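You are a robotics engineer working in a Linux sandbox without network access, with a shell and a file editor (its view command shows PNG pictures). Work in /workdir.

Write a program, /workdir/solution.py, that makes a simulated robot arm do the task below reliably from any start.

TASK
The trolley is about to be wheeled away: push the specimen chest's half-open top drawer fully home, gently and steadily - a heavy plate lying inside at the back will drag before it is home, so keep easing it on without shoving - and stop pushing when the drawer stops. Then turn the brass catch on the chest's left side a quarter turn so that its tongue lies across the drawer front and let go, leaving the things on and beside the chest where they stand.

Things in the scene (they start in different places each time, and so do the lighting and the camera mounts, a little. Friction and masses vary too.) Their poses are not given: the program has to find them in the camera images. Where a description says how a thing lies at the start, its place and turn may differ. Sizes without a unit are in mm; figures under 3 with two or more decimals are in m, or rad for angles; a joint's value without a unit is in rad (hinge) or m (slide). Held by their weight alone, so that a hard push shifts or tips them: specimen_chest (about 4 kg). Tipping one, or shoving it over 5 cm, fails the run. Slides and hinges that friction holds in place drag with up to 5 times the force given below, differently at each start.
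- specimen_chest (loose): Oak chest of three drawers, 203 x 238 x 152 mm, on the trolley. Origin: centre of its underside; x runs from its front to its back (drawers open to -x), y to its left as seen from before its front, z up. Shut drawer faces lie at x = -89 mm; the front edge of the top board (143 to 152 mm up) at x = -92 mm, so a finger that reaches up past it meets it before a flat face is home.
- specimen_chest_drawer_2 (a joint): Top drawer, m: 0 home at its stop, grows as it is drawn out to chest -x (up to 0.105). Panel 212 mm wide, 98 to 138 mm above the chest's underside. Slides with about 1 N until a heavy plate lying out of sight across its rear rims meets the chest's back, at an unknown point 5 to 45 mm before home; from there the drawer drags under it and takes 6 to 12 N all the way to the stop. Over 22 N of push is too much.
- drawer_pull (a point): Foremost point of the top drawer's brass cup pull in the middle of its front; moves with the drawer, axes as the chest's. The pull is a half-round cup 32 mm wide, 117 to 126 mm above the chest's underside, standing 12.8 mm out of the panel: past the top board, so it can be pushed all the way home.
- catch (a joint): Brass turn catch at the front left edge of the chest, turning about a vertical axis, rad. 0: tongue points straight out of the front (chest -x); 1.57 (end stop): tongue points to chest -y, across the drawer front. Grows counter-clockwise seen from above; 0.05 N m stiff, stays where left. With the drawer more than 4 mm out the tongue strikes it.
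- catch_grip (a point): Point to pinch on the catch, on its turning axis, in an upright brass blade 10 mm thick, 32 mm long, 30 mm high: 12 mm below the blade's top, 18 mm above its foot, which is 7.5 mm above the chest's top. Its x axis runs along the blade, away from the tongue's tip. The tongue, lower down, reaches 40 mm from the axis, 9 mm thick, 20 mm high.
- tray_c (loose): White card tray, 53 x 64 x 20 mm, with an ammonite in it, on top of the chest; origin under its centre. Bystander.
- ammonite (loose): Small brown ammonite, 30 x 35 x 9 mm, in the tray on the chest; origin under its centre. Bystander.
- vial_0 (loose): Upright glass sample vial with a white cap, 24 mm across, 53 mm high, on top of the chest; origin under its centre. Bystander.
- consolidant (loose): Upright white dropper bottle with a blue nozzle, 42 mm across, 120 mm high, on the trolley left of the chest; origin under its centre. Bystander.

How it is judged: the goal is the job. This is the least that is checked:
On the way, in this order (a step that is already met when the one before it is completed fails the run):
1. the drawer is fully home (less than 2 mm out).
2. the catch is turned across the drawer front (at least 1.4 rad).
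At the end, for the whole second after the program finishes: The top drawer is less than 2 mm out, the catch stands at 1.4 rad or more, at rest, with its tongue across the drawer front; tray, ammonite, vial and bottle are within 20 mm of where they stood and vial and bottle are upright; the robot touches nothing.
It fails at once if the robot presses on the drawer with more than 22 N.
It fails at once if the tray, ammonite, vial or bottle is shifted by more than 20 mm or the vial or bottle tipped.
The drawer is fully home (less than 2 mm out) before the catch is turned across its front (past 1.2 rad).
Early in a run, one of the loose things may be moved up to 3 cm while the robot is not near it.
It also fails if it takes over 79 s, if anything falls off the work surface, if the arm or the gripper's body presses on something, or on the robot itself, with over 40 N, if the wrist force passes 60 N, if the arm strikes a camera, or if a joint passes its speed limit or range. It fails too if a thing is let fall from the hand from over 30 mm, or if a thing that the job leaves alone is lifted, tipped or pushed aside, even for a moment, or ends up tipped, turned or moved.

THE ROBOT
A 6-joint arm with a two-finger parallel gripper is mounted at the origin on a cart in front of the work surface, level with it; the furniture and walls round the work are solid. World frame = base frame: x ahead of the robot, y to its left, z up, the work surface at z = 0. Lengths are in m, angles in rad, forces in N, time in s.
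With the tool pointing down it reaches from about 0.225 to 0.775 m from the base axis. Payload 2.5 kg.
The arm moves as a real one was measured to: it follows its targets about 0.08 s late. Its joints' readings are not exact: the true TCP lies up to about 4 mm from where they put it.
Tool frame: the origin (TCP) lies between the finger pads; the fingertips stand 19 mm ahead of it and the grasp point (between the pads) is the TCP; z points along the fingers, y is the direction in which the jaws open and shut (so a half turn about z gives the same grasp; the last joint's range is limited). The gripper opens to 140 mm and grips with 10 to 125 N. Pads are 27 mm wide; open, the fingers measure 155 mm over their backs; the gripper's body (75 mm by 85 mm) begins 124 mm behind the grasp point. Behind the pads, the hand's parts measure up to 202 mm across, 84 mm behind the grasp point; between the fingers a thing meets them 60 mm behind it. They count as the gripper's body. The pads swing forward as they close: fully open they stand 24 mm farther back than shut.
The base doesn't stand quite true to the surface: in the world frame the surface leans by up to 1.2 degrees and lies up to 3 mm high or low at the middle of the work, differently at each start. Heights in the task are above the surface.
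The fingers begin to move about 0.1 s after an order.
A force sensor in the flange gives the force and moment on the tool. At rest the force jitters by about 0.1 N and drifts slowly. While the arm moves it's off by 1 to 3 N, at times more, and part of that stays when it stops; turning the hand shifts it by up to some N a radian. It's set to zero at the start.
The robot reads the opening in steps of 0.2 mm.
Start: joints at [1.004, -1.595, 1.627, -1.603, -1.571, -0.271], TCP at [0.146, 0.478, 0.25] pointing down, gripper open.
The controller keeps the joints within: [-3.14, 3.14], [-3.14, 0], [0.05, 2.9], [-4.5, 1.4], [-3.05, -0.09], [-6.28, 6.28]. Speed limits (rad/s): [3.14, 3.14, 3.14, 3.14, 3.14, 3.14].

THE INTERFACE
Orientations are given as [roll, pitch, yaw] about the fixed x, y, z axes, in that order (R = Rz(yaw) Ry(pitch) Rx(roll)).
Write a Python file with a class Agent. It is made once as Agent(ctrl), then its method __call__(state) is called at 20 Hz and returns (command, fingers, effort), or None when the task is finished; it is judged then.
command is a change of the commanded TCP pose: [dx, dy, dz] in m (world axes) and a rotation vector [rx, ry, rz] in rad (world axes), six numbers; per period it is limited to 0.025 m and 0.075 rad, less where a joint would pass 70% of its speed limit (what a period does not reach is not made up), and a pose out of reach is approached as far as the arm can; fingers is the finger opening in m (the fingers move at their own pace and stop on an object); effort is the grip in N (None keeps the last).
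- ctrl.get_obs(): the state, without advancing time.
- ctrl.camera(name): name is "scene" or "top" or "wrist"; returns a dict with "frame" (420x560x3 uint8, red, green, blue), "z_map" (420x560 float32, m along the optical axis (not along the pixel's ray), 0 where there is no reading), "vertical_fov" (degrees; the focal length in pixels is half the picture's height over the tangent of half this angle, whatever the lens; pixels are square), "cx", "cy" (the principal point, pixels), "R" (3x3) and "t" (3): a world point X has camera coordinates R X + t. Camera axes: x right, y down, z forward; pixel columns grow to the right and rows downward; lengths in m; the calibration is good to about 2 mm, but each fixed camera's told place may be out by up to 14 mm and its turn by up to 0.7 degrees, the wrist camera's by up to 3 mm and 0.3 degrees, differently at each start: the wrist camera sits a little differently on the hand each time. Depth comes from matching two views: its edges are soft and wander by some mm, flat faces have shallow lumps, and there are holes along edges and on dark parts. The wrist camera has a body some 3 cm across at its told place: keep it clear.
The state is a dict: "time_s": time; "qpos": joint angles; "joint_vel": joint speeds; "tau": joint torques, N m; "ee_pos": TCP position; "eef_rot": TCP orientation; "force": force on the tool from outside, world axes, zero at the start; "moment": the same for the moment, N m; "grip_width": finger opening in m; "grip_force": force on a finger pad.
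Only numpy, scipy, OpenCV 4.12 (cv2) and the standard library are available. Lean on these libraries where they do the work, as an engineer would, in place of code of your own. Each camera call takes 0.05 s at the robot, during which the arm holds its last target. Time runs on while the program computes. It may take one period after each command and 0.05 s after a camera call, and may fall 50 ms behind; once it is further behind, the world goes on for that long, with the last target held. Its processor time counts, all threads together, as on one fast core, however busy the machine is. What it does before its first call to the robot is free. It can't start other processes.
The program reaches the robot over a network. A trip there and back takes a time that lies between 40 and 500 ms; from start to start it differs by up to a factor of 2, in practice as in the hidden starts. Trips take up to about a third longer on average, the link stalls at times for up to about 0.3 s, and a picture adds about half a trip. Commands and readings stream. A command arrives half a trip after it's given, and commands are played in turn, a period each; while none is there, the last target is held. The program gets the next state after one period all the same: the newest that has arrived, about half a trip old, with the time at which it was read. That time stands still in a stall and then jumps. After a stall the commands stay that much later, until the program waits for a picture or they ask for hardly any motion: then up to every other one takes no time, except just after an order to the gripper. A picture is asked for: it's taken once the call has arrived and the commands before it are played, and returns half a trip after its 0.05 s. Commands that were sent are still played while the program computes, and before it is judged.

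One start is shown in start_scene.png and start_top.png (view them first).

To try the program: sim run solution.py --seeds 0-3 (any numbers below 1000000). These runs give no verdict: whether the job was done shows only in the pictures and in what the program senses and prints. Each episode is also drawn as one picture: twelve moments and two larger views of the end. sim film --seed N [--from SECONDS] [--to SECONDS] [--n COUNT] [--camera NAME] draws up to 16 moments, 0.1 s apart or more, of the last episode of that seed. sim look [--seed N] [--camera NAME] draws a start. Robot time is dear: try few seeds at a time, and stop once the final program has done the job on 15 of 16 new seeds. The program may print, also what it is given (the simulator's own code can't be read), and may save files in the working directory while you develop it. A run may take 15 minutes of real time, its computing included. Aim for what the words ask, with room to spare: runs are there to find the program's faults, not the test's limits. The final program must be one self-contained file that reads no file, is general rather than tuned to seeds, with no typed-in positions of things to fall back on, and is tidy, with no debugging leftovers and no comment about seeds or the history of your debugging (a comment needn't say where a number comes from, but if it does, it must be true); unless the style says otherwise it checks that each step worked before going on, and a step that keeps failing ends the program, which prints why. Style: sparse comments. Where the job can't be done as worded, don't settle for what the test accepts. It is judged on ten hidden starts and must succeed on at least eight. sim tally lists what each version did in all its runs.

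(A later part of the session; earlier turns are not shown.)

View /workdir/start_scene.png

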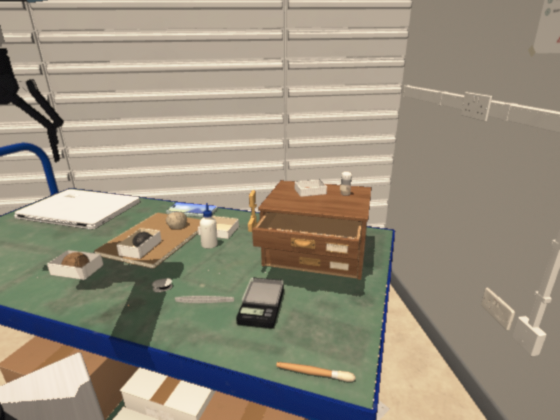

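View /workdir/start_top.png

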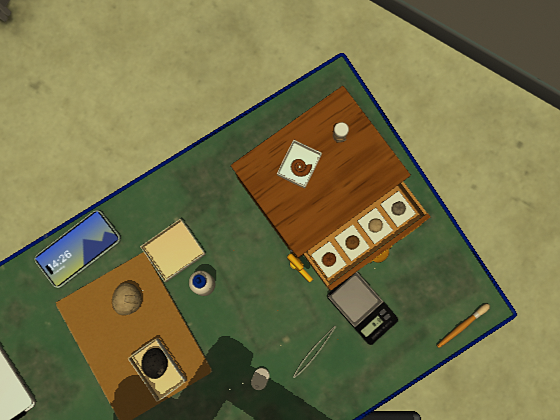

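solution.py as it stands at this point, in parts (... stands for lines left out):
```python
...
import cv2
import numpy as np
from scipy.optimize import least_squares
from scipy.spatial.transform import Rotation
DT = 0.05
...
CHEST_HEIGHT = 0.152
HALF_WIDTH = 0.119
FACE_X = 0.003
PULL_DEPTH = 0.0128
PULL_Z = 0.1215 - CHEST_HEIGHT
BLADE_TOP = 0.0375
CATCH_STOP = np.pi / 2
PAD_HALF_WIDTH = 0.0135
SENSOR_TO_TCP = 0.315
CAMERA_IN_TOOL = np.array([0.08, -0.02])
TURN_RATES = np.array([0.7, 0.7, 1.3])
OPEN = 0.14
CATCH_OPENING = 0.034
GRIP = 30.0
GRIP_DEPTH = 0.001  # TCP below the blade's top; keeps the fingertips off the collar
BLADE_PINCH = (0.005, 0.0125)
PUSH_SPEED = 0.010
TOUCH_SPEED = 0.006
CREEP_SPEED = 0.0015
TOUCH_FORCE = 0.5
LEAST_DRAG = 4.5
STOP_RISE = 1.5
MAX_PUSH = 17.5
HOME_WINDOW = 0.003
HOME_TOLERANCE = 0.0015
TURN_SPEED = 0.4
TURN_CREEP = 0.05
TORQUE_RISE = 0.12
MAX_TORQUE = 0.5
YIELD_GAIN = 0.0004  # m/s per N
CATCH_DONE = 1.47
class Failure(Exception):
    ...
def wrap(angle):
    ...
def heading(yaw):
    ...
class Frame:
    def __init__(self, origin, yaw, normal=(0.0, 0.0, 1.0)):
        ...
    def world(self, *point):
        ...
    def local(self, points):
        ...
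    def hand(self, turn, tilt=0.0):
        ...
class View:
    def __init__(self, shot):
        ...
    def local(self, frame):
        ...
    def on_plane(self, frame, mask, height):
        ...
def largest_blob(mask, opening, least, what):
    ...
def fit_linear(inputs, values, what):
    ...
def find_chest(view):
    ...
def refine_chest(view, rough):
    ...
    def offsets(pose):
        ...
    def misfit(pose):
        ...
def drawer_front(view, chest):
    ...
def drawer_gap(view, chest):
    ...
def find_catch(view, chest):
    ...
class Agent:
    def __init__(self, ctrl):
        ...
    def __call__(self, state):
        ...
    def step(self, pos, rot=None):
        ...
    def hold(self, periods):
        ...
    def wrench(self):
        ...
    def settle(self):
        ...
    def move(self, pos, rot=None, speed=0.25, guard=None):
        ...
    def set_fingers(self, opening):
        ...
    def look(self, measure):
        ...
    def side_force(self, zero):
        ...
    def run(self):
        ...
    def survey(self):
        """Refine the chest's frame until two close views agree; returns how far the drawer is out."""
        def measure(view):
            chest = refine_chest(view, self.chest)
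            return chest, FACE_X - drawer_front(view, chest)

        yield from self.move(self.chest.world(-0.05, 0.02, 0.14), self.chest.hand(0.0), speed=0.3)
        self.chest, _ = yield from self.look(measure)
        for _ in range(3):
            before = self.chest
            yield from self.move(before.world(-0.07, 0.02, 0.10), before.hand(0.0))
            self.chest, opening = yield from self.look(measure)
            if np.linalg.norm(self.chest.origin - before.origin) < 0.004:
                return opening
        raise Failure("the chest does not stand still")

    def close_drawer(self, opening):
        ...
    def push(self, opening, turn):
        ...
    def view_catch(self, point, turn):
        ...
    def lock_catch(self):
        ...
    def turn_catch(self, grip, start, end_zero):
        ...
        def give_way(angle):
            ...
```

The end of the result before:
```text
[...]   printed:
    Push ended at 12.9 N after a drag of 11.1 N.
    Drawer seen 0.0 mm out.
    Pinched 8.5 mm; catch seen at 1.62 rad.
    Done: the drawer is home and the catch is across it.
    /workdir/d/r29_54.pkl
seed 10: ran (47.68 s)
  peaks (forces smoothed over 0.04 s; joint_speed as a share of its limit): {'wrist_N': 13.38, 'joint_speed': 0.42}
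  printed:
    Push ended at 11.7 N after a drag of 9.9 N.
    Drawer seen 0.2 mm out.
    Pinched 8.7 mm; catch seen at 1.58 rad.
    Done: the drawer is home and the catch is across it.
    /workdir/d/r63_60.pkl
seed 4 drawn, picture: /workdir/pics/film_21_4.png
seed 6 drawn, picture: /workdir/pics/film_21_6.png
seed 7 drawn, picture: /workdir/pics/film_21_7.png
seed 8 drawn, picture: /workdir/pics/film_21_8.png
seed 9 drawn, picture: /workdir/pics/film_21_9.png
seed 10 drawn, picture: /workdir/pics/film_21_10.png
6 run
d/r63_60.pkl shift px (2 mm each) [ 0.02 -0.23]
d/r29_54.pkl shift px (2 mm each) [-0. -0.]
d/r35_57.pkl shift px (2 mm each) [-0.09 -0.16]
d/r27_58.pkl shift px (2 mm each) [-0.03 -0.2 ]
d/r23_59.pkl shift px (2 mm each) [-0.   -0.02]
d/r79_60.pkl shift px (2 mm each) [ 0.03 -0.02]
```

```bash
cd /workdir; python3 - <<'E'
s=open('solution.py').read()
s=s.replace("        self.chest, _ = yield from self.look(measure)\n","        self.chest = yield from self.look(lambda view: refine_chest(view, self.chest))\n")
open('solution.py','w').write(s)
E
cat > t3.py <<'E'
import pickle,glob,numpy as np
from solution import *
rng=np.random.default_rng(0)
for f in sorted(glob.glob('d/r*')):
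    D=pickle.load(open(f,'rb'));v=View(D['shots'][1][1]);r=find_chest(View(D['shots'][0][1]));ref=refine_chest(v,r);bad=0;e=[]
    for i in range(25):
        g=Frame(ref.origin*[1,1,0]+np.r_[.05*heading(rng.uniform(0,7)),.152],ref.yaw+rng.uniform(-.15,.15))
        try:c=refine_chest(v,g);e.append(np.linalg.norm(c.origin-ref.origin))
        except Failure:bad+=1
    print(f,r.local(ref.origin).round(3),round(ref.yaw-r.yaw,3),'fail',bad,'maxerr',round(max(e)*1000,1))
E
python3 t3.py; cat solution.py
```

```text
d/r12_58.pkl [ 0.003 -0.019 -0.   ] 0.001 fail 0 maxerr 0.0
d/r23_59.pkl [ 0.005 -0.011 -0.002] 0.008 fail 0 maxerr 0.0
d/r27_58.pkl [-0.003  0.     0.004] 0.006 fail 0 maxerr 0.0
d/r29_54.pkl [-0.016 -0.009 -0.001] 0.023 fail 0 maxerr 0.0
d/r35_57.pkl [-0.003  0.006 -0.002] 0.002 fail 0 maxerr 0.0
d/r63_60.pkl [-0.006 -0.009 -0.004] 0.018 fail 0 maxerr 0.0
d/r77_62.pkl [ 0.001  0.002 -0.004] 0.045 fail 0 maxerr 0.0
d/r79_60.pkl [-0.007  0.005 -0.   ] 0.001 fail 0 maxerr 0.0
d/r89_62.pkl [-0.01   0.003  0.003] 0.02 fail 0 maxerr 0.1
d/r90_62.pkl [-0.01   0.003  0.003] 0.02 fail 0 maxerr 0.1
d/r97_63.pkl [-0.013  0.004 -0.003] 0.021 fail 0 maxerr 0.1
d/r9_60.pkl [ 0.001 -0.005 -0.006] 0.013 fail 0 maxerr 0.0
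"""Push the specimen chest's top drawer home, then turn its catch across the drawer front."""
import cv2
import numpy as np
from scipy.optimize import least_squares
from scipy.spatial.transform import Rotation

DT = 0.05

# Chest geometry. The working frame has the chest's axes and its origin in the
# middle of the top board's upper front edge.
CHEST_HEIGHT = 0.152
HALF_WIDTH = 0.119
FACE_X = 0.003
PULL_DEPTH = 0.0128
PULL_Z = 0.1215 - CHEST_HEIGHT
BLADE_TOP = 0.0375
CATCH_STOP = np.pi / 2

PAD_HALF_WIDTH = 0.0135
SENSOR_TO_TCP = 0.315
CAMERA_IN_TOOL = np.array([0.08, -0.02])
TURN_RATES = np.array([0.7, 0.7, 1.3])
OPEN = 0.14
CATCH_OPENING = 0.034
GRIP = 30.0
GRIP_DEPTH = 0.001  # TCP below the blade's top; keeps the fingertips off the collar
BLADE_PINCH = (0.005, 0.0125)

PUSH_SPEED = 0.010
TOUCH_SPEED = 0.006
CREEP_SPEED = 0.0015
TOUCH_FORCE = 0.5
LEAST_DRAG = 4.5
STOP_RISE = 1.5
MAX_PUSH = 17.5
HOME_WINDOW = 0.003
HOME_TOLERANCE = 0.0015

TURN_SPEED = 0.4
TURN_CREEP = 0.05
TORQUE_RISE = 0.12
MAX_TORQUE = 0.5
YIELD_GAIN = 0.0004  # m/s per N
CATCH_DONE = 1.47


class Failure(Exception):
    pass


def wrap(angle):
    return (angle + np.pi) % (2 * np.pi) - np.pi


def heading(yaw):
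    return np.array([np.cos(yaw), np.sin(yaw)])


class Frame:
    def __init__(self, origin, yaw, normal=(0.0, 0.0, 1.0)):
        z = np.asarray(normal) / np.linalg.norm(normal)
        x = np.r_[heading(yaw), -heading(yaw) @ z[:2] / z[2]]
        x /= np.linalg.norm(x)
        self.origin, self.yaw = np.asarray(origin), yaw
        self.axes = np.column_stack([x, np.cross(z, x), z])

    def world(self, *point):
        return self.origin + self.axes @ point

    def local(self, points):
        return (points - self.origin) @ self.axes

    def hand(self, turn, tilt=0.0):
        """Tool orientation: pointing down, its x axis `turn` from the chest's."""
        return Rotation.from_matrix(self.axes) * Rotation.from_euler("xyz", [np.pi, tilt, turn])


class View:
    def __init__(self, shot):
        depth = shot["z_map"]
        rows, cols = np.indices(depth.shape, dtype=np.float32)
        focal = depth.shape[0] / 2 / np.tan(np.radians(shot["vertical_fov"]) / 2)
        rays = np.dstack([(cols - shot["cx"]) / focal, (rows - shot["cy"]) / focal, np.ones_like(depth)])
        self.rays = (rays.reshape(-1, 3) @ shot["R"]).reshape(rays.shape)
        self.eye = -shot["R"].T @ shot["t"]
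        self.points = self.eye + self.rays * depth[..., None]
        self.valid = depth > 0

    def local(self, frame):
        """Images of x, y and z in the frame, NaN where there is no reading."""
        points = frame.local(self.points.reshape(-1, 3)).reshape(self.points.shape)
        points[~self.valid] = np.nan
        return np.moveaxis(points, -1, 0)

    def on_plane(self, frame, mask, height):
        """Where the masked pixels' rays meet the frame's plane z = height."""
        eye, rays = frame.local(self.eye), self.rays[mask] @ frame.axes
        return eye[:2] + rays[:, :2] * ((height - eye[2]) / rays[:, 2:])


def largest_blob(mask, opening, least, what):
    mask = cv2.morphologyEx(mask.astype(np.uint8), cv2.MORPH_CLOSE, np.ones((3, 3)))
    mask = cv2.morphologyEx(mask, cv2.MORPH_OPEN, np.ones((opening, opening)))
    count, labels, stats, _ = cv2.connectedComponentsWithStats(mask)
    areas = stats[1:, cv2.CC_STAT_AREA]
    if count < 2 or areas.max() < least:
        raise Failure(f"cannot see the {what}")
    return labels == 1 + areas.argmax()


def fit_linear(inputs, values, what):
    """Outlier-rejecting fit of values = inputs @ c[:-1] + c[-1]."""
    if len(values) < 40:
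        raise Failure(f"cannot see the {what}")
    design = np.column_stack([inputs, np.ones(len(values))])
    error = np.abs(values - np.median(values))
    for _ in range(5):
        keep = error <= 3 * np.median(error)
        coef = np.linalg.lstsq(design[keep], values[keep], rcond=None)[0]
        error = np.abs(values - design @ coef)
    return coef


def find_chest(view):
    """Rough frame from above: the top board's outline, with the open drawer marking the front."""
    z = np.where(view.valid, view.points[..., 2], -1.0)
    raised = largest_blob((z > 0.07) & (z < 0.22), 11, 5000, "chest")
    top = np.percentile(z[raised], 60)
    board = largest_blob(raised & (z > top - 0.012), 11, 4000, "chest's top") & view.valid
    outline = view.on_plane(Frame(np.zeros(3), 0.0), board, top)
    centre, _, angle = cv2.minAreaRect(outline.astype(np.float32))
    drawer = view.points[raised & (z > 0.07) & (z < top - 0.015)][:, :2] - centre
    yaws = np.radians(angle) + np.arange(4) * np.pi / 2
    yaw = wrap(max(yaws, key=lambda a: np.sum(drawer @ heading(a) < -0.11)))
    front = np.percentile((outline - centre) @ heading(yaw), 0.5)
    return Frame(np.r_[centre + front * heading(yaw), CHEST_HEIGHT], yaw)


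def refine_chest(view, rough):
    """Frame from the top board's plane and its front and side edges."""
    x, y, z = view.local(rough)
    near = (x > -0.03) & (x < 0.22) & (np.abs(y) < 0.17) & (np.abs(z) < 0.014)
    near[::2] = near[:, ::2] = False
    sx, sy, height = fit_linear(np.c_[x[near], y[near]], z[near], "top board")
    level = Frame(rough.world(0, 0, height), rough.yaw, rough.axes @ [-sx, -sy, 1])

    z = view.local(level)[2]
    board = largest_blob(np.abs(z) < 0.005, 7, 8000, "top board")
    rim = board & (cv2.erode(board.astype(np.uint8), np.ones((3, 3))) == 0)
    hidden = (z > 0.05).astype(np.uint8)
    rim &= cv2.dilate(hidden, np.ones((13, 13))) == 0
    edge = view.on_plane(level, rim, 0.0)
    edge = edge[edge[:, 0] < edge[:, 0].min() + 0.15]

    def offsets(pose):
        shifted = edge - pose[:2]
        return shifted @ heading(pose[2]), shifted @ heading(pose[2] + np.pi / 2)

    def misfit(pose):
        along, across = offsets(pose)
        return np.minimum(np.abs(along), np.abs(np.abs(across) - pose[3]))

    pose = np.r_[np.percentile(edge[:, 0], 10), np.mean(np.percentile(edge[:, 1], [2, 98])), 0.0, HALF_WIDTH]
    for scale in (0.005, 0.0015):
        pose = least_squares(misfit, pose, loss="cauchy", f_scale=scale, x_scale=[1, 1, 10, 1], max_nfev=20).x
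    if abs(pose[3] - HALF_WIDTH) > 0.008 or np.sum(np.abs(offsets(pose)[0]) < 0.003) < 100:
        raise Failure("the top board's outline does not fit the chest")
    return Frame(level.world(pose[0], pose[1], 0), level.yaw + pose[2], level.axes[:, 2])


def drawer_front(view, chest):
    """x of the open drawer's panel, from its upper edge on both sides of the pull."""
    x, y, z = view.local(chest)
    rim = (x > -0.125) & (x < 0.01) & (np.abs(z + 0.016) < 0.008)
    strips = [x[rim & (np.abs(y - at) < 0.005)] for at in (-0.09, -0.07, -0.05, -0.03, 0.03, 0.05, 0.07, 0.09)]
    fronts = [np.percentile(strip, 5) for strip in strips if len(strip) > 10]
    if len(fronts) < 4:
        raise Failure("cannot see the drawer's front")
    return np.median(fronts)


def drawer_gap(view, chest):
    """How far the top drawer stands out of the shut ones below it, and the frame set to their faces."""
    x, y, z = view.local(chest)
    face = (x > -0.06) & (x < 0.02) & (np.abs(y) > 0.025) & (np.abs(y) < 0.095)
    upper = face & (z < -0.022) & (z > -0.044)
    lower = face & (z < -0.070) & (z > -0.135)
    slope, below = fit_linear(y[lower], x[lower], "lower drawers")
    if upper.sum() < 200:
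        raise Failure("cannot see the top drawer's face")
    gap = below - np.median(x[upper] - slope * y[upper])
    return gap, Frame(chest.world(below - FACE_X, 0, 0), chest.yaw - slope, chest.axes[:, 2])


def find_catch(view, chest):
    """The middle of the blade's top (world) and the catch's angle."""
    x, y, z = view.local(chest)
    corner = np.hypot(x, y - HALF_WIDTH) < 0.045
    blade = largest_blob(corner & (np.abs(z - BLADE_TOP) < 0.010), 3, 120, "catch's blade")
    top = view.on_plane(chest, blade, BLADE_TOP)
    centre = top.mean(axis=0)
    spread, axes = np.linalg.eigh(np.cov(top.T))
    if not 0.022 < np.sqrt(12 * spread[1]) < 0.042:
        raise Failure("the catch's blade is not its proper size")
    angle = (np.arctan2(axes[1, 1], axes[0, 1]) + np.pi / 4) % np.pi - np.pi / 4
    return chest.world(*centre, BLADE_TOP), angle


class Agent:
    def __init__(self, ctrl):
        self.ctrl = ctrl
        self.state = ctrl.get_obs()
        self.pos = np.array(self.state["ee_pos"])
        self.rot = Rotation.from_euler("xyz", self.state["eef_rot"])
        self.fingers = OPEN
        self.fresh = True
        self.chest = None
        self.steps = self.run()

    def __call__(self, state):
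        self.fresh = state["time_s"] > self.state["time_s"]
        self.state = state
        try:
            command = next(self.steps, None)
        except Failure as failure:
            print(f"Stopped: {failure}")
            return None
        return None if command is None else (command, self.fingers, GRIP)

    # Motion

    def step(self, pos, rot=None):
        rot = self.rot if rot is None else rot
        command = np.r_[pos - self.pos, (rot * self.rot.inv()).as_rotvec()]
        self.pos, self.rot = np.array(pos), rot
        return command

    def hold(self, periods):
        """Stand still; returns the mean force and moment."""
        samples = []
        while len(samples) < periods:
            yield np.zeros(6)
            if self.fresh:
                samples.append(self.wrench())
        return np.mean(samples, axis=0)

    def wrench(self):
        return np.r_[self.state["force"], self.state["moment"]]

    def settle(self):
        """Wait until the arm rests at its target, making up any motion the controller cut short."""
        for _ in range(3):
            for _ in range(25):
                yield from self.hold(1)
                pos, rot = np.array(self.state["ee_pos"]), Rotation.from_euler("xyz", self.state["eef_rot"])
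                there = np.linalg.norm(pos - self.pos) < 0.001 and (rot * self.rot.inv()).magnitude() < 0.004
                if there and np.abs(self.state["joint_vel"]).max() < 0.015:
                    return
            goal = self.pos, self.rot
            self.pos, self.rot = pos, rot
            yield from self.move(*goal, speed=0.05, guard=8.0)
        raise Failure("the arm did not reach its target")

    def move(self, pos, rot=None, speed=0.25, guard=None):
        """Smooth straight move; with `guard`, fails on meeting more than that force."""
        start, base, zero = self.pos, self.rot, self.wrench()
        turn = np.zeros(3) if rot is None else (rot * base.inv()).as_rotvec()
        swing = np.linalg.norm(turn / TURN_RATES)
        time = max(np.linalg.norm(pos - start) / speed, swing, 0.25) * np.pi / 2
        for share in (1 - np.cos(np.linspace(0, np.pi, int(time / DT) + 2)[1:])) / 2:
            while guard and not self.fresh:
                yield np.zeros(6)
            if guard and np.linalg.norm((self.wrench() - zero)[:3]) > guard:
                yield from self.move(start)
                raise Failure("the hand met something on its way")
            yield self.step(start + share * (pos - start), Rotation.from_rotvec(share * turn) * base)

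    def set_fingers(self, opening):
        self.fingers = opening
        yield from self.hold(5)
        for _ in range(40):
            before = self.state["grip_width"]
            yield from self.hold(2)
            if abs(self.state["grip_width"] - before) < 0.0003:
                break
        return self.state["grip_width"]

    def look(self, measure):
        """Measure from a wrist picture, taking a new one if it fails."""
        for tries_left in (2, 1, 0):
            yield from self.settle()
            try:
                return measure(View(self.ctrl.camera("wrist")))
            except Failure:
                if not tries_left:
                    raise

    def side_force(self, zero):
        """Force across the fingers, from the moment, which is steadier than the force reading."""
        return np.cross(self.chest.axes[:, 2], (self.wrench() - zero)[3:]) / SENSOR_TO_TCP

    # The job

    def run(self):
        self.chest = find_chest(View(self.ctrl.camera("top")))
        yield from self.move(self.pos + [0, 0, 0.04])
        opening = yield from self.survey()
        yield from self.close_drawer(opening)
        yield from self.lock_catch()
        print("Done: the drawer is home and the catch is across it.")

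    def survey(self):
        """Refine the chest's frame until two close views agree; returns how far the drawer is out."""
        def measure(view):
            chest = refine_chest(view, self.chest)
            return chest, FACE_X - drawer_front(view, chest)

        yield from self.move(self.chest.world(-0.05, 0.02, 0.14), self.chest.hand(0.0), speed=0.3)
        self.chest = yield from self.look(lambda view: refine_chest(view, self.chest))
        for _ in range(3):
            before = self.chest
            yield from self.move(before.world(-0.07, 0.02, 0.10), before.hand(0.0))
            self.chest, opening = yield from self.look(measure)
            if np.linalg.norm(self.chest.origin - before.origin) < 0.004:
                return opening
        raise Failure("the chest does not stand still")

    def close_drawer(self, opening):
        for turn in (0.0, np.pi, np.pi):
            yield from self.push(opening, turn)
            yield from self.move(self.chest.world(-0.07, 0, 0.04), self.chest.hand((turn + np.pi) / 2))
            yield from self.move(self.chest.world(-0.07, 0, 0.02), self.chest.hand(np.pi, 0.5))
            yield from self.set_fingers(OPEN)
            opening, self.chest = yield from self.look(lambda view: drawer_gap(view, self.chest))
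            print(f"Drawer seen {opening * 1000:.1f} mm out.")
            if opening < HOME_TOLERANCE:
                return
        raise Failure("the drawer does not go home")

    def push(self, opening, turn):
        """Ease the drawer in with the side of the shut fingers on its pull."""
        chest = self.chest
        home = FACE_X - PULL_DEPTH - PAD_HALF_WIDTH
        x, z = home - opening - 0.014, PULL_Z + 0.006
        self.fingers = 0.0
        yield from self.move(chest.world(x, 0, 0.04), chest.hand(turn))
        if (yield from self.set_fingers(0.0)) > 0.003:
            raise Failure("the fingers did not shut")
        yield from self.move(chest.world(x, 0, z), speed=0.08, guard=8.0)
        yield from self.settle()
        zero = yield from self.hold(5)

        trace, touched, speed = [], False, 0.0
        while True:
            if not self.fresh:
                yield np.zeros(6)
                continue
            at = chest.local(self.state["ee_pos"])[0]
            force = -self.side_force(zero) @ chest.axes[:, 0]
            press = (self.wrench() - zero)[:3] @ chest.axes[:, 2]
            # The first touch ties the drawer's seen opening to the arm's own readings.
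            if not touched and force > TOUCH_FORCE and abs(at + opening - home) < 0.007:
                touched, home = True, at + opening
            # The stop shows as a second rise in force, above the plate's steady drag.
            drag = max((f for place, f in trace if 0.0006 < at - place < 0.003), default=0.0)
            trace.append((at, force))
            stopped = at > home - HOME_WINDOW and drag > LEAST_DRAG and force > drag + STOP_RISE
            if stopped or x > home + HOME_WINDOW + 0.0015 or np.hypot(force, press) > MAX_PUSH:
                break
            limit = np.interp(home - x, [HOME_WINDOW, 0.012], [CREEP_SPEED, PUSH_SPEED])
            speed = min(limit, PUSH_SPEED if touched else TOUCH_SPEED, speed + 0.002)
            x += speed * DT
            # Bearing down a little on the pull keeps the chest from sliding.
            z += 0.0001 * (press - np.clip(0.4 * force, 0.0, 4.0)) * DT
            yield self.step(chest.world(x, 0, z))
        print(f"Push ended at {force:.1f} N after a drag of {drag:.1f} N.")
        yield self.step(chest.world(x - 0.002, 0, z))
        yield from self.move(chest.world(x - 0.02, 0, z), speed=0.06)
        yield from self.move(chest.world(x - 0.03, 0, 0.03))

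    def view_catch(self, point, turn):
        """Measure the catch with the camera straight above it."""
        hand = self.chest.hand(turn)
        yield from self.move(point + hand.apply([*-CAMERA_IN_TOOL, -0.06]), hand)
        return (yield from self.look(lambda view: find_catch(view, self.chest)))

    def lock_catch(self):
        chest = self.chest
        yield from self.move(chest.world(-0.06, 0.02, 0.10), chest.hand(np.pi))
        self.fingers = CATCH_OPENING
        # Two views half a turn apart cancel the error in the camera's mounting.
        first, first_angle = yield from self.view_catch(chest.world(0, HALF_WIDTH, BLADE_TOP), np.pi)
        yield from self.move(first + [0, 0, 0.06], chest.hand(CATCH_STOP))
        yield from self.settle()
        end_zero = yield from self.hold(4)
        second, second_angle = yield from self.view_catch(first, 0.0)
        top, angle = (first + second) / 2, (first_angle + second_angle) / 2
        depth = GRIP_DEPTH
        for _ in range(3):
            width = yield from self.turn_catch(top - depth * chest.axes[:, 2], angle, end_zero)
            top, angle = yield from self.view_catch(top, CATCH_STOP)
            print(f"Pinched {width * 1000:.1f} mm; catch seen at {angle:.2f} rad.")
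            if angle > CATCH_DONE:
                return
            # Too wide a pinch is on the collar under the blade, an empty one is above the blade.
            depth += 0.005 * (int(width <= BLADE_PINCH[0]) - int(width >= BLADE_PINCH[1]))
        raise Failure("the catch does not turn across the drawer")

    def turn_catch(self, grip, start, end_zero):
        """Pinch the blade and turn it to its stop, giving way sideways; returns the pinch's width."""
        chest = self.chest
        up = chest.axes[:, 2]
        yield from self.move(grip + 0.04 * up, chest.hand(start))
        yield from self.move(grip, speed=0.06, guard=8.0)
        yield from self.settle()
        start_zero = yield from self.hold(5)

        def give_way(angle):
            share = np.interp(angle, [start, CATCH_STOP], [0.0, 1.0])
            zero = start_zero + share * (end_zero - start_zero)
            shift = YIELD_GAIN * self.side_force(zero) * DT if self.fresh else 0.0
            return self.step(self.pos + shift, chest.hand(angle))

        for opening in np.r_[np.linspace(CATCH_OPENING, 0.016, 4), np.linspace(0.016, 0.0, 20), np.zeros(12)]:
            self.fingers = opening
            yield give_way(start)
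        width = self.state["grip_width"]
        held = BLADE_PINCH[0] < width < BLADE_PINCH[1]

        angle, speed, torques = start, 0.0, []
        while held and angle < CATCH_STOP + 0.03:
            if self.fresh:
                torque = (start_zero - self.wrench())[3:] @ up
                torques.append(torque)
                at_stop = angle > CATCH_DONE and torque > np.median(torques) + TORQUE_RISE
                if at_stop or torque > MAX_TORQUE:
                    break
                limit = np.interp(CATCH_STOP - angle, [0.03, 0.2], [TURN_CREEP, TURN_SPEED])
                speed = min(limit, speed + 0.05)
                angle += speed * DT
            yield give_way(angle)

        if (yield from self.set_fingers(CATCH_OPENING)) < CATCH_OPENING - 0.005:
            raise Failure("the fingers did not let go of the catch")
        yield from self.move(self.pos + 0.045 * up, speed=0.1)
        return width
```

```bash
cd /workdir; python3 - <<'E'
import pickle,glob,numpy as np
out=[]
for f in sorted(glob.glob('d/r*')):
    L=pickle.load(open(f,'rb'))['log'];m=0;z=None
    for a,b in zip(L,L[1:]):
        d=b[1]-a[1]
        if b[3].endswith(('push/move','turn_catch/move')) and d[2]<0 and np.hypot(*d[:2])<.05*-d[2] and abs(a[2]-b[2]).max()<1e-9:
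            if z is None:z=b[0]['force']
            m=max(m,np.linalg.norm(b[0]['force']-z))
        else:z=None
    out.append(round(float(m),1))
print(out)
E
sim run solution.py --seeds 100-107
```

```text
[3.6, 3.1, 2.8, 2.1, 2.4, 2.6, 1.9, 2.6, 1.6, 1.7, 3.3, 3.2]
seed 100: ran (47.15 s)
  peaks (forces smoothed over 0.04 s; joint_speed as a share of its limit): {'wrist_N': 14.39, 'joint_speed': 0.41}
  printed:
    Push ended at 12.8 N after a drag of 10.8 N.
    Drawer seen 0.1 mm out.
    Pinched 8.5 mm; catch seen at 1.56 rad.
    Done: the drawer is home and the catch is across it.
seed 101: ran (48.13 s)
  peaks (forces smoothed over 0.04 s; joint_speed as a share of its limit): {'wrist_N': 13.48, 'joint_speed': 0.42}
  printed:
    Push ended at 11.9 N after a drag of 10.3 N.
    Drawer seen 0.4 mm out.
    Pinched 8.5 mm; catch seen at 1.59 rad.
    Done: the drawer is home and the catch is across it.
seed 102: ran (46.53 s)
  peaks (forces smoothed over 0.04 s; joint_speed as a share of its limit): {'wrist_N': 15.1, 'joint_speed': 0.42}
  printed:
    Push ended at 13.5 N after a drag of 11.8 N.
    Drawer seen 0.0 mm out.
    Pinched 8.7 mm; catch seen at 1.58 rad.
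    Done: the drawer is home and the catch is across it.
seed 103: ran (47.18 s)
  peaks (forces smoothed over 0.04 s; joint_speed as a share of its limit): {'wrist_N': 12.79, 'joint_speed': 0.42}
  printed:
    Push ended at 10.9 N after a drag of 9.3 N.
    Drawer seen 0.5 mm out.
    Pinched 8.5 mm; catch seen at 1.57 rad.
    Done: the drawer is home and the catch is across it.
seed 104: ran (47.96 s)
  peaks (forces smoothed over 0.04 s; joint_speed as a share of its limit): {'wrist_N': 13.68, 'joint_speed': 0.41}
  printed:
    Push ended at 12.0 N after a drag of 10.1 N.
    Drawer seen -0.2 mm out.
    Pinched 8.5 mm; catch seen at 1.59 rad.
    Done: the drawer is home and the catch is across it.
seed 105: ran (48.07 s)
  peaks (forces smoothed over 0.04 s; joint_speed as a share of its limit): {'wrist_N': 13.49, 'joint_speed': 0.41}
  printed:
    Push ended at 11.2 N after a drag of 9.3 N.
    Drawer seen 0.2 mm out.
    Pinched 8.5 mm; catch seen at 1.57 rad.
    Done: the drawer is home and the catch is across it.
seed 106: ran (47.91 s)
  peaks (forces smoothed over 0.04 s; joint_speed as a share of its limit): {'wrist_N': 13.9, 'joint_speed': 0.41}
  printed:
    Push ended at 12.8 N after a drag of 11.2 N.
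    Drawer seen 0.0 mm out.
    Pinched 8.5 mm; catch seen at 1.58 rad.
    Done: the drawer is home and the catch is across it.
seed 107: ran (47.08 s)
  peaks (forces smoothed over 0.04 s; joint_speed as a share of its limit): {'wrist_N': 13.93, 'joint_speed': 0.41}
  printed:
    Push ended at 12.4 N after a drag of 10.7 N.
    Drawer seen 0.0 mm out.
    Pinched 8.5 mm; catch seen at 1.57 rad.
    Done: the drawer is home and the catch is across it.
seed 100 drawn, picture: /workdir/pics/film_29_100.png
seed 101 drawn, picture: /workdir/pics/film_29_101.png
seed 102 drawn, picture: /workdir/pics/film_29_102.png
seed 103 drawn, picture: /workdir/pics/film_29_103.png
seed 104 drawn, picture: /workdir/pics/film_29_104.png
seed 105 drawn, picture: /workdir/pics/film_29_105.png
seed 106 drawn, picture: /workdir/pics/film_29_106.png
seed 107 drawn, picture: /workdir/pics/film_29_107.png
8 run
```

```bash
cd /workdir; sim run solution.py --seeds 108-115 | grep -v drawn; python3 - <<'E'
import cv2,glob,numpy as np
F=[cv2.imread(glob.glob(f'pics/film_*_{s}.png')[0]) for s in range(100,116)]
T=[np.hstack([f[:225,:300],f[450:675,900:],cv2.resize(f[675:,:600],(300,225),interpolation=cv2.INTER_AREA)]) for f in F]
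cv2.imwrite('m.png',np.vstack([np.hstack(T[i:i+2]) for i in range(0,8,2)]))
cv2.imwrite('m2.png',np.vstack([np.hstack(T[i:i+2]) for i in range(8,16,2)]))
E
sim tally
```

View /workdir/m.png

View /workdir/m2.png

```text
seed 108: ran (46.31 s)
  peaks (forces smoothed over 0.04 s; joint_speed as a share of its limit): {'wrist_N': 14.41, 'joint_speed': 0.41}
  printed:
    Push ended at 13.3 N after a drag of 11.2 N.
    Drawer seen 0.0 mm out.
    Pinched 8.5 mm; catch seen at 1.59 rad.
    Done: the drawer is home and the catch is across it.
seed 109: ran (50.09 s)
  peaks (forces smoothed over 0.04 s; joint_speed as a share of its limit): {'wrist_N': 13.83, 'joint_speed': 0.41}
  printed:
    Push ended at 12.2 N after a drag of 10.7 N.
    Drawer seen -0.5 mm out.
    Pinched 8.5 mm; catch seen at 1.57 rad.
    Done: the drawer is home and the catch is across it.
seed 110: ran (47.17 s)
  peaks (forces smoothed over 0.04 s; joint_speed as a share of its limit): {'wrist_N': 15.09, 'joint_speed': 0.41}
  printed:
    Push ended at 13.9 N after a drag of 12.2 N.
    Drawer seen -0.0 mm out.
    Pinched 8.5 mm; catch seen at 1.60 rad.
    Done: the drawer is home and the catch is across it.
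seed 111: ran (47.73 s)
  peaks (forces smoothed over 0.04 s; joint_speed as a share of its limit): {'wrist_N': 12.68, 'joint_speed': 0.41}
  printed:
    Push ended at 11.1 N after a drag of 9.3 N.
    Drawer seen -0.0 mm out.
    Pinched 8.5 mm; catch seen at 1.60 rad.
    Done: the drawer is home and the catch is across it.
seed 112: ran (46.75 s)
  peaks (forces smoothed over 0.04 s; joint_speed as a share of its limit): {'wrist_N': 12.89, 'joint_speed': 0.41}
  printed:
    Push ended at 11.3 N after a drag of 9.8 N.
    Drawer seen 0.1 mm out.
    Pinched 8.7 mm; catch seen at 1.63 rad.
    Done: the drawer is home and the catch is across it.
seed 113: ran (46.06 s)
  peaks (forces smoothed over 0.04 s; joint_speed as a share of its limit): {'wrist_N': 13.84, 'joint_speed': 0.41}
  printed:
    Push ended at 12.3 N after a drag of 10.6 N.
    Drawer seen 0.3 mm out.
    Pinched 8.5 mm; catch seen at 1.57 rad.
    Done: the drawer is home and the catch is across it.
seed 114: ran (47.27 s)
  peaks (forces smoothed over 0.04 s; joint_speed as a share of its limit): {'wrist_N': 12.79, 'joint_speed': 0.41}
  printed:
    Push ended at 10.4 N after a drag of 8.4 N.
    Drawer seen 0.0 mm out.
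    Pinched 8.7 mm; catch seen at 1.61 rad.
    Done: the drawer is home and the catch is across it.
seed 115: ran (47.18 s)
  peaks (forces smoothed over 0.04 s; joint_speed as a share of its limit): {'wrist_N': 12.74, 'joint_speed': 0.41}
  printed:
    Push ended at 11.2 N after a drag of 9.5 N.
    Drawer seen -0.4 mm out.
    Pinched 8.7 mm; catch seen at 1.62 rad.
    Done: the drawer is home and the catch is across it.
8 run
version 1, p0.py: 6 runs, on seeds 0-5; peak wrist force 0 N, highest fall 0 mm, largest shift of a thing to be left alone 0 mm
version 2, p1.py: 2 runs, on seeds 0-1; peak wrist force 1 N, highest fall 0 mm, largest shift of a thing to be left alone 0 mm
version 3, trial.py: 1 runs, on seeds 0; peak wrist force 16 N, highest fall 0 mm, largest shift of a thing to be left alone 57 mm
version 4, trial.py: 4 runs, on seeds 0-3; peak wrist force 14 N, highest fall 0 mm, largest shift of a thing to be left alone 54 mm
version 5, trial.py: 2 runs, on seeds 4-5; peak wrist force 15 N, highest fall 0 mm, largest shift of a thing to be left alone 54 mm
version 6, trial.py: 6 runs, on seeds 4,6-10; peak wrist force 15 N, highest fall 0 mm, largest shift of a thing to be left alone 55 mm
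version 7, solution.py as it stands: 16 runs, on seeds 100-115; peak wrist force 15 N, highest fall 0 mm, largest shift of a thing to be left alone 56 mm
```

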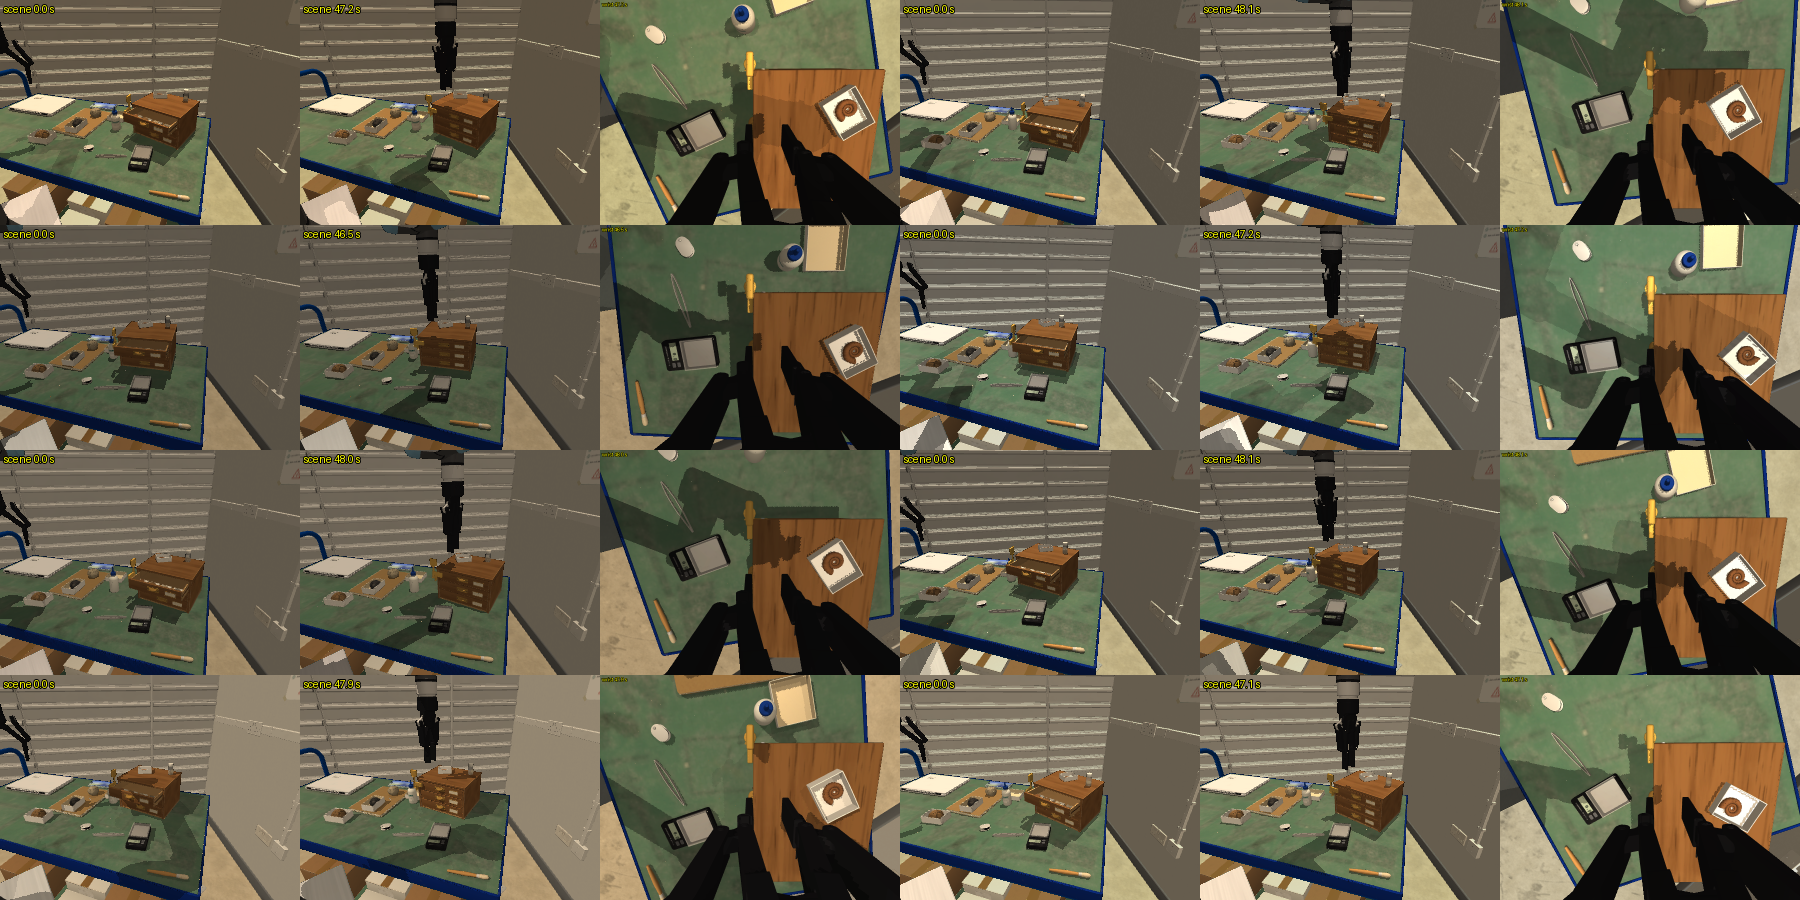

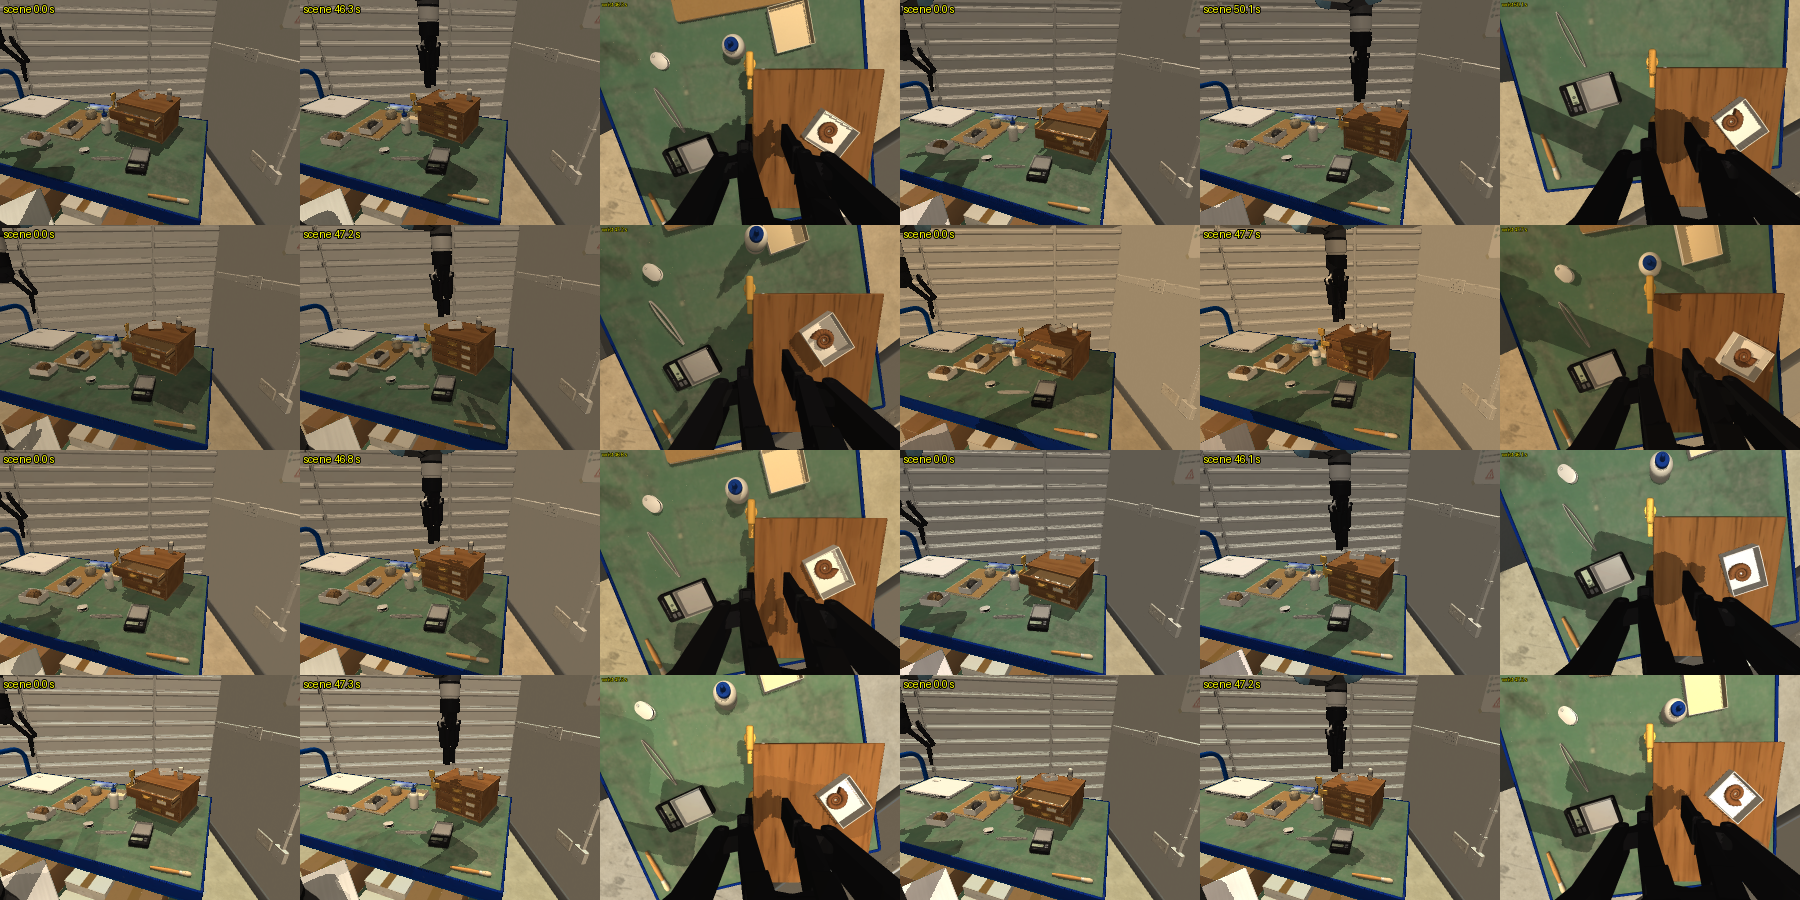

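```bash
cd /workdir; cat > t4.py <<'E'
import pickle,glob,os,numpy as np,cv2
from solution import *
for f in sorted(glob.glob('d/r*'),key=os.path.getmtime):
    D=pickle.load(open(f,'rb'));ch=Frame(*D['chest']);L=[]
    for l in D['log']:
        if l[3].endswith('push'):L.append(l[0])
        elif L:break
    x=np.array([ch.local(s['ee_pos'])[0] for s in L])*1000;F=np.array([s['moment']@ch.axes[:,1] for s in L])/.315;F-=F[:5].mean()
    i=np.argmax(F>.5);free=np.median(F[i+5:i+30]);j=i+8+np.argmax(F[i+8:]>free+2)
    print(f,'free %.1f N, travel before drag %.1f mm, total %.1f'%(free,x[j]-x[i],x[-1]-x[i]))
o=[]
for f in('d/r27_58.pkl','d/r63_60.pkl','d/r79_60.pkl'):
    S=[s[1]['frame'][150:400,:420,::-1] for s in pickle.load(open(f,'rb'))['shots'] if s[0]=='scene']
    o.append(np.hstack([S[0],S[1],np.clip(cv2.absdiff(S[0],S[1])*3.,0,255).astype('u1')]))
cv2.imwrite('m.png',np.vstack(o))
E
python3 t4.py
```

View /workdir/m.png

```text
d/r90_62.pkl free 1.0 N, travel before drag 53.0 mm, total 75.9
d/r77_62.pkl free 2.6 N, travel before drag 50.6 mm, total 65.7
d/r97_63.pkl free 0.9 N, travel before drag 50.6 mm, total 88.3
d/r89_62.pkl free 1.0 N, travel before drag 53.1 mm, total 72.4
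d/r12_58.pkl free 2.2 N, travel before drag 54.7 mm, total 84.5
d/r9_60.pkl free 2.6 N, travel before drag 55.0 mm, total 75.0
d/r79_60.pkl free 0.9 N, travel before drag 54.6 mm, total 74.1
d/r23_59.pkl free 1.3 N, travel before drag 54.1 mm, total 87.8
d/r27_58.pkl free 0.9 N, travel before drag 55.6 mm, total 81.4
d/r35_57.pkl free 1.6 N, travel before drag 55.6 mm, total 88.5
d/r29_54.pkl free 1.7 N, travel before drag 51.7 mm, total 72.8
d/r63_60.pkl free 2.1 N, travel before drag 51.1 mm, total 71.3
```

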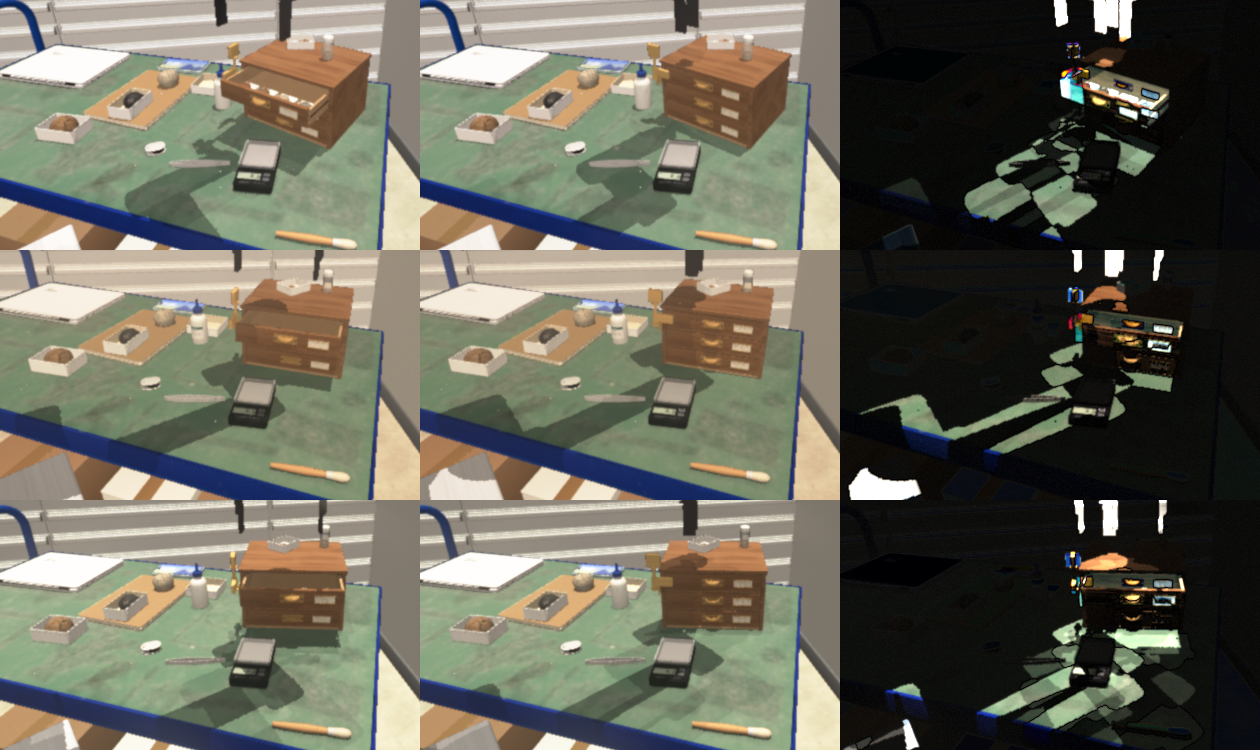

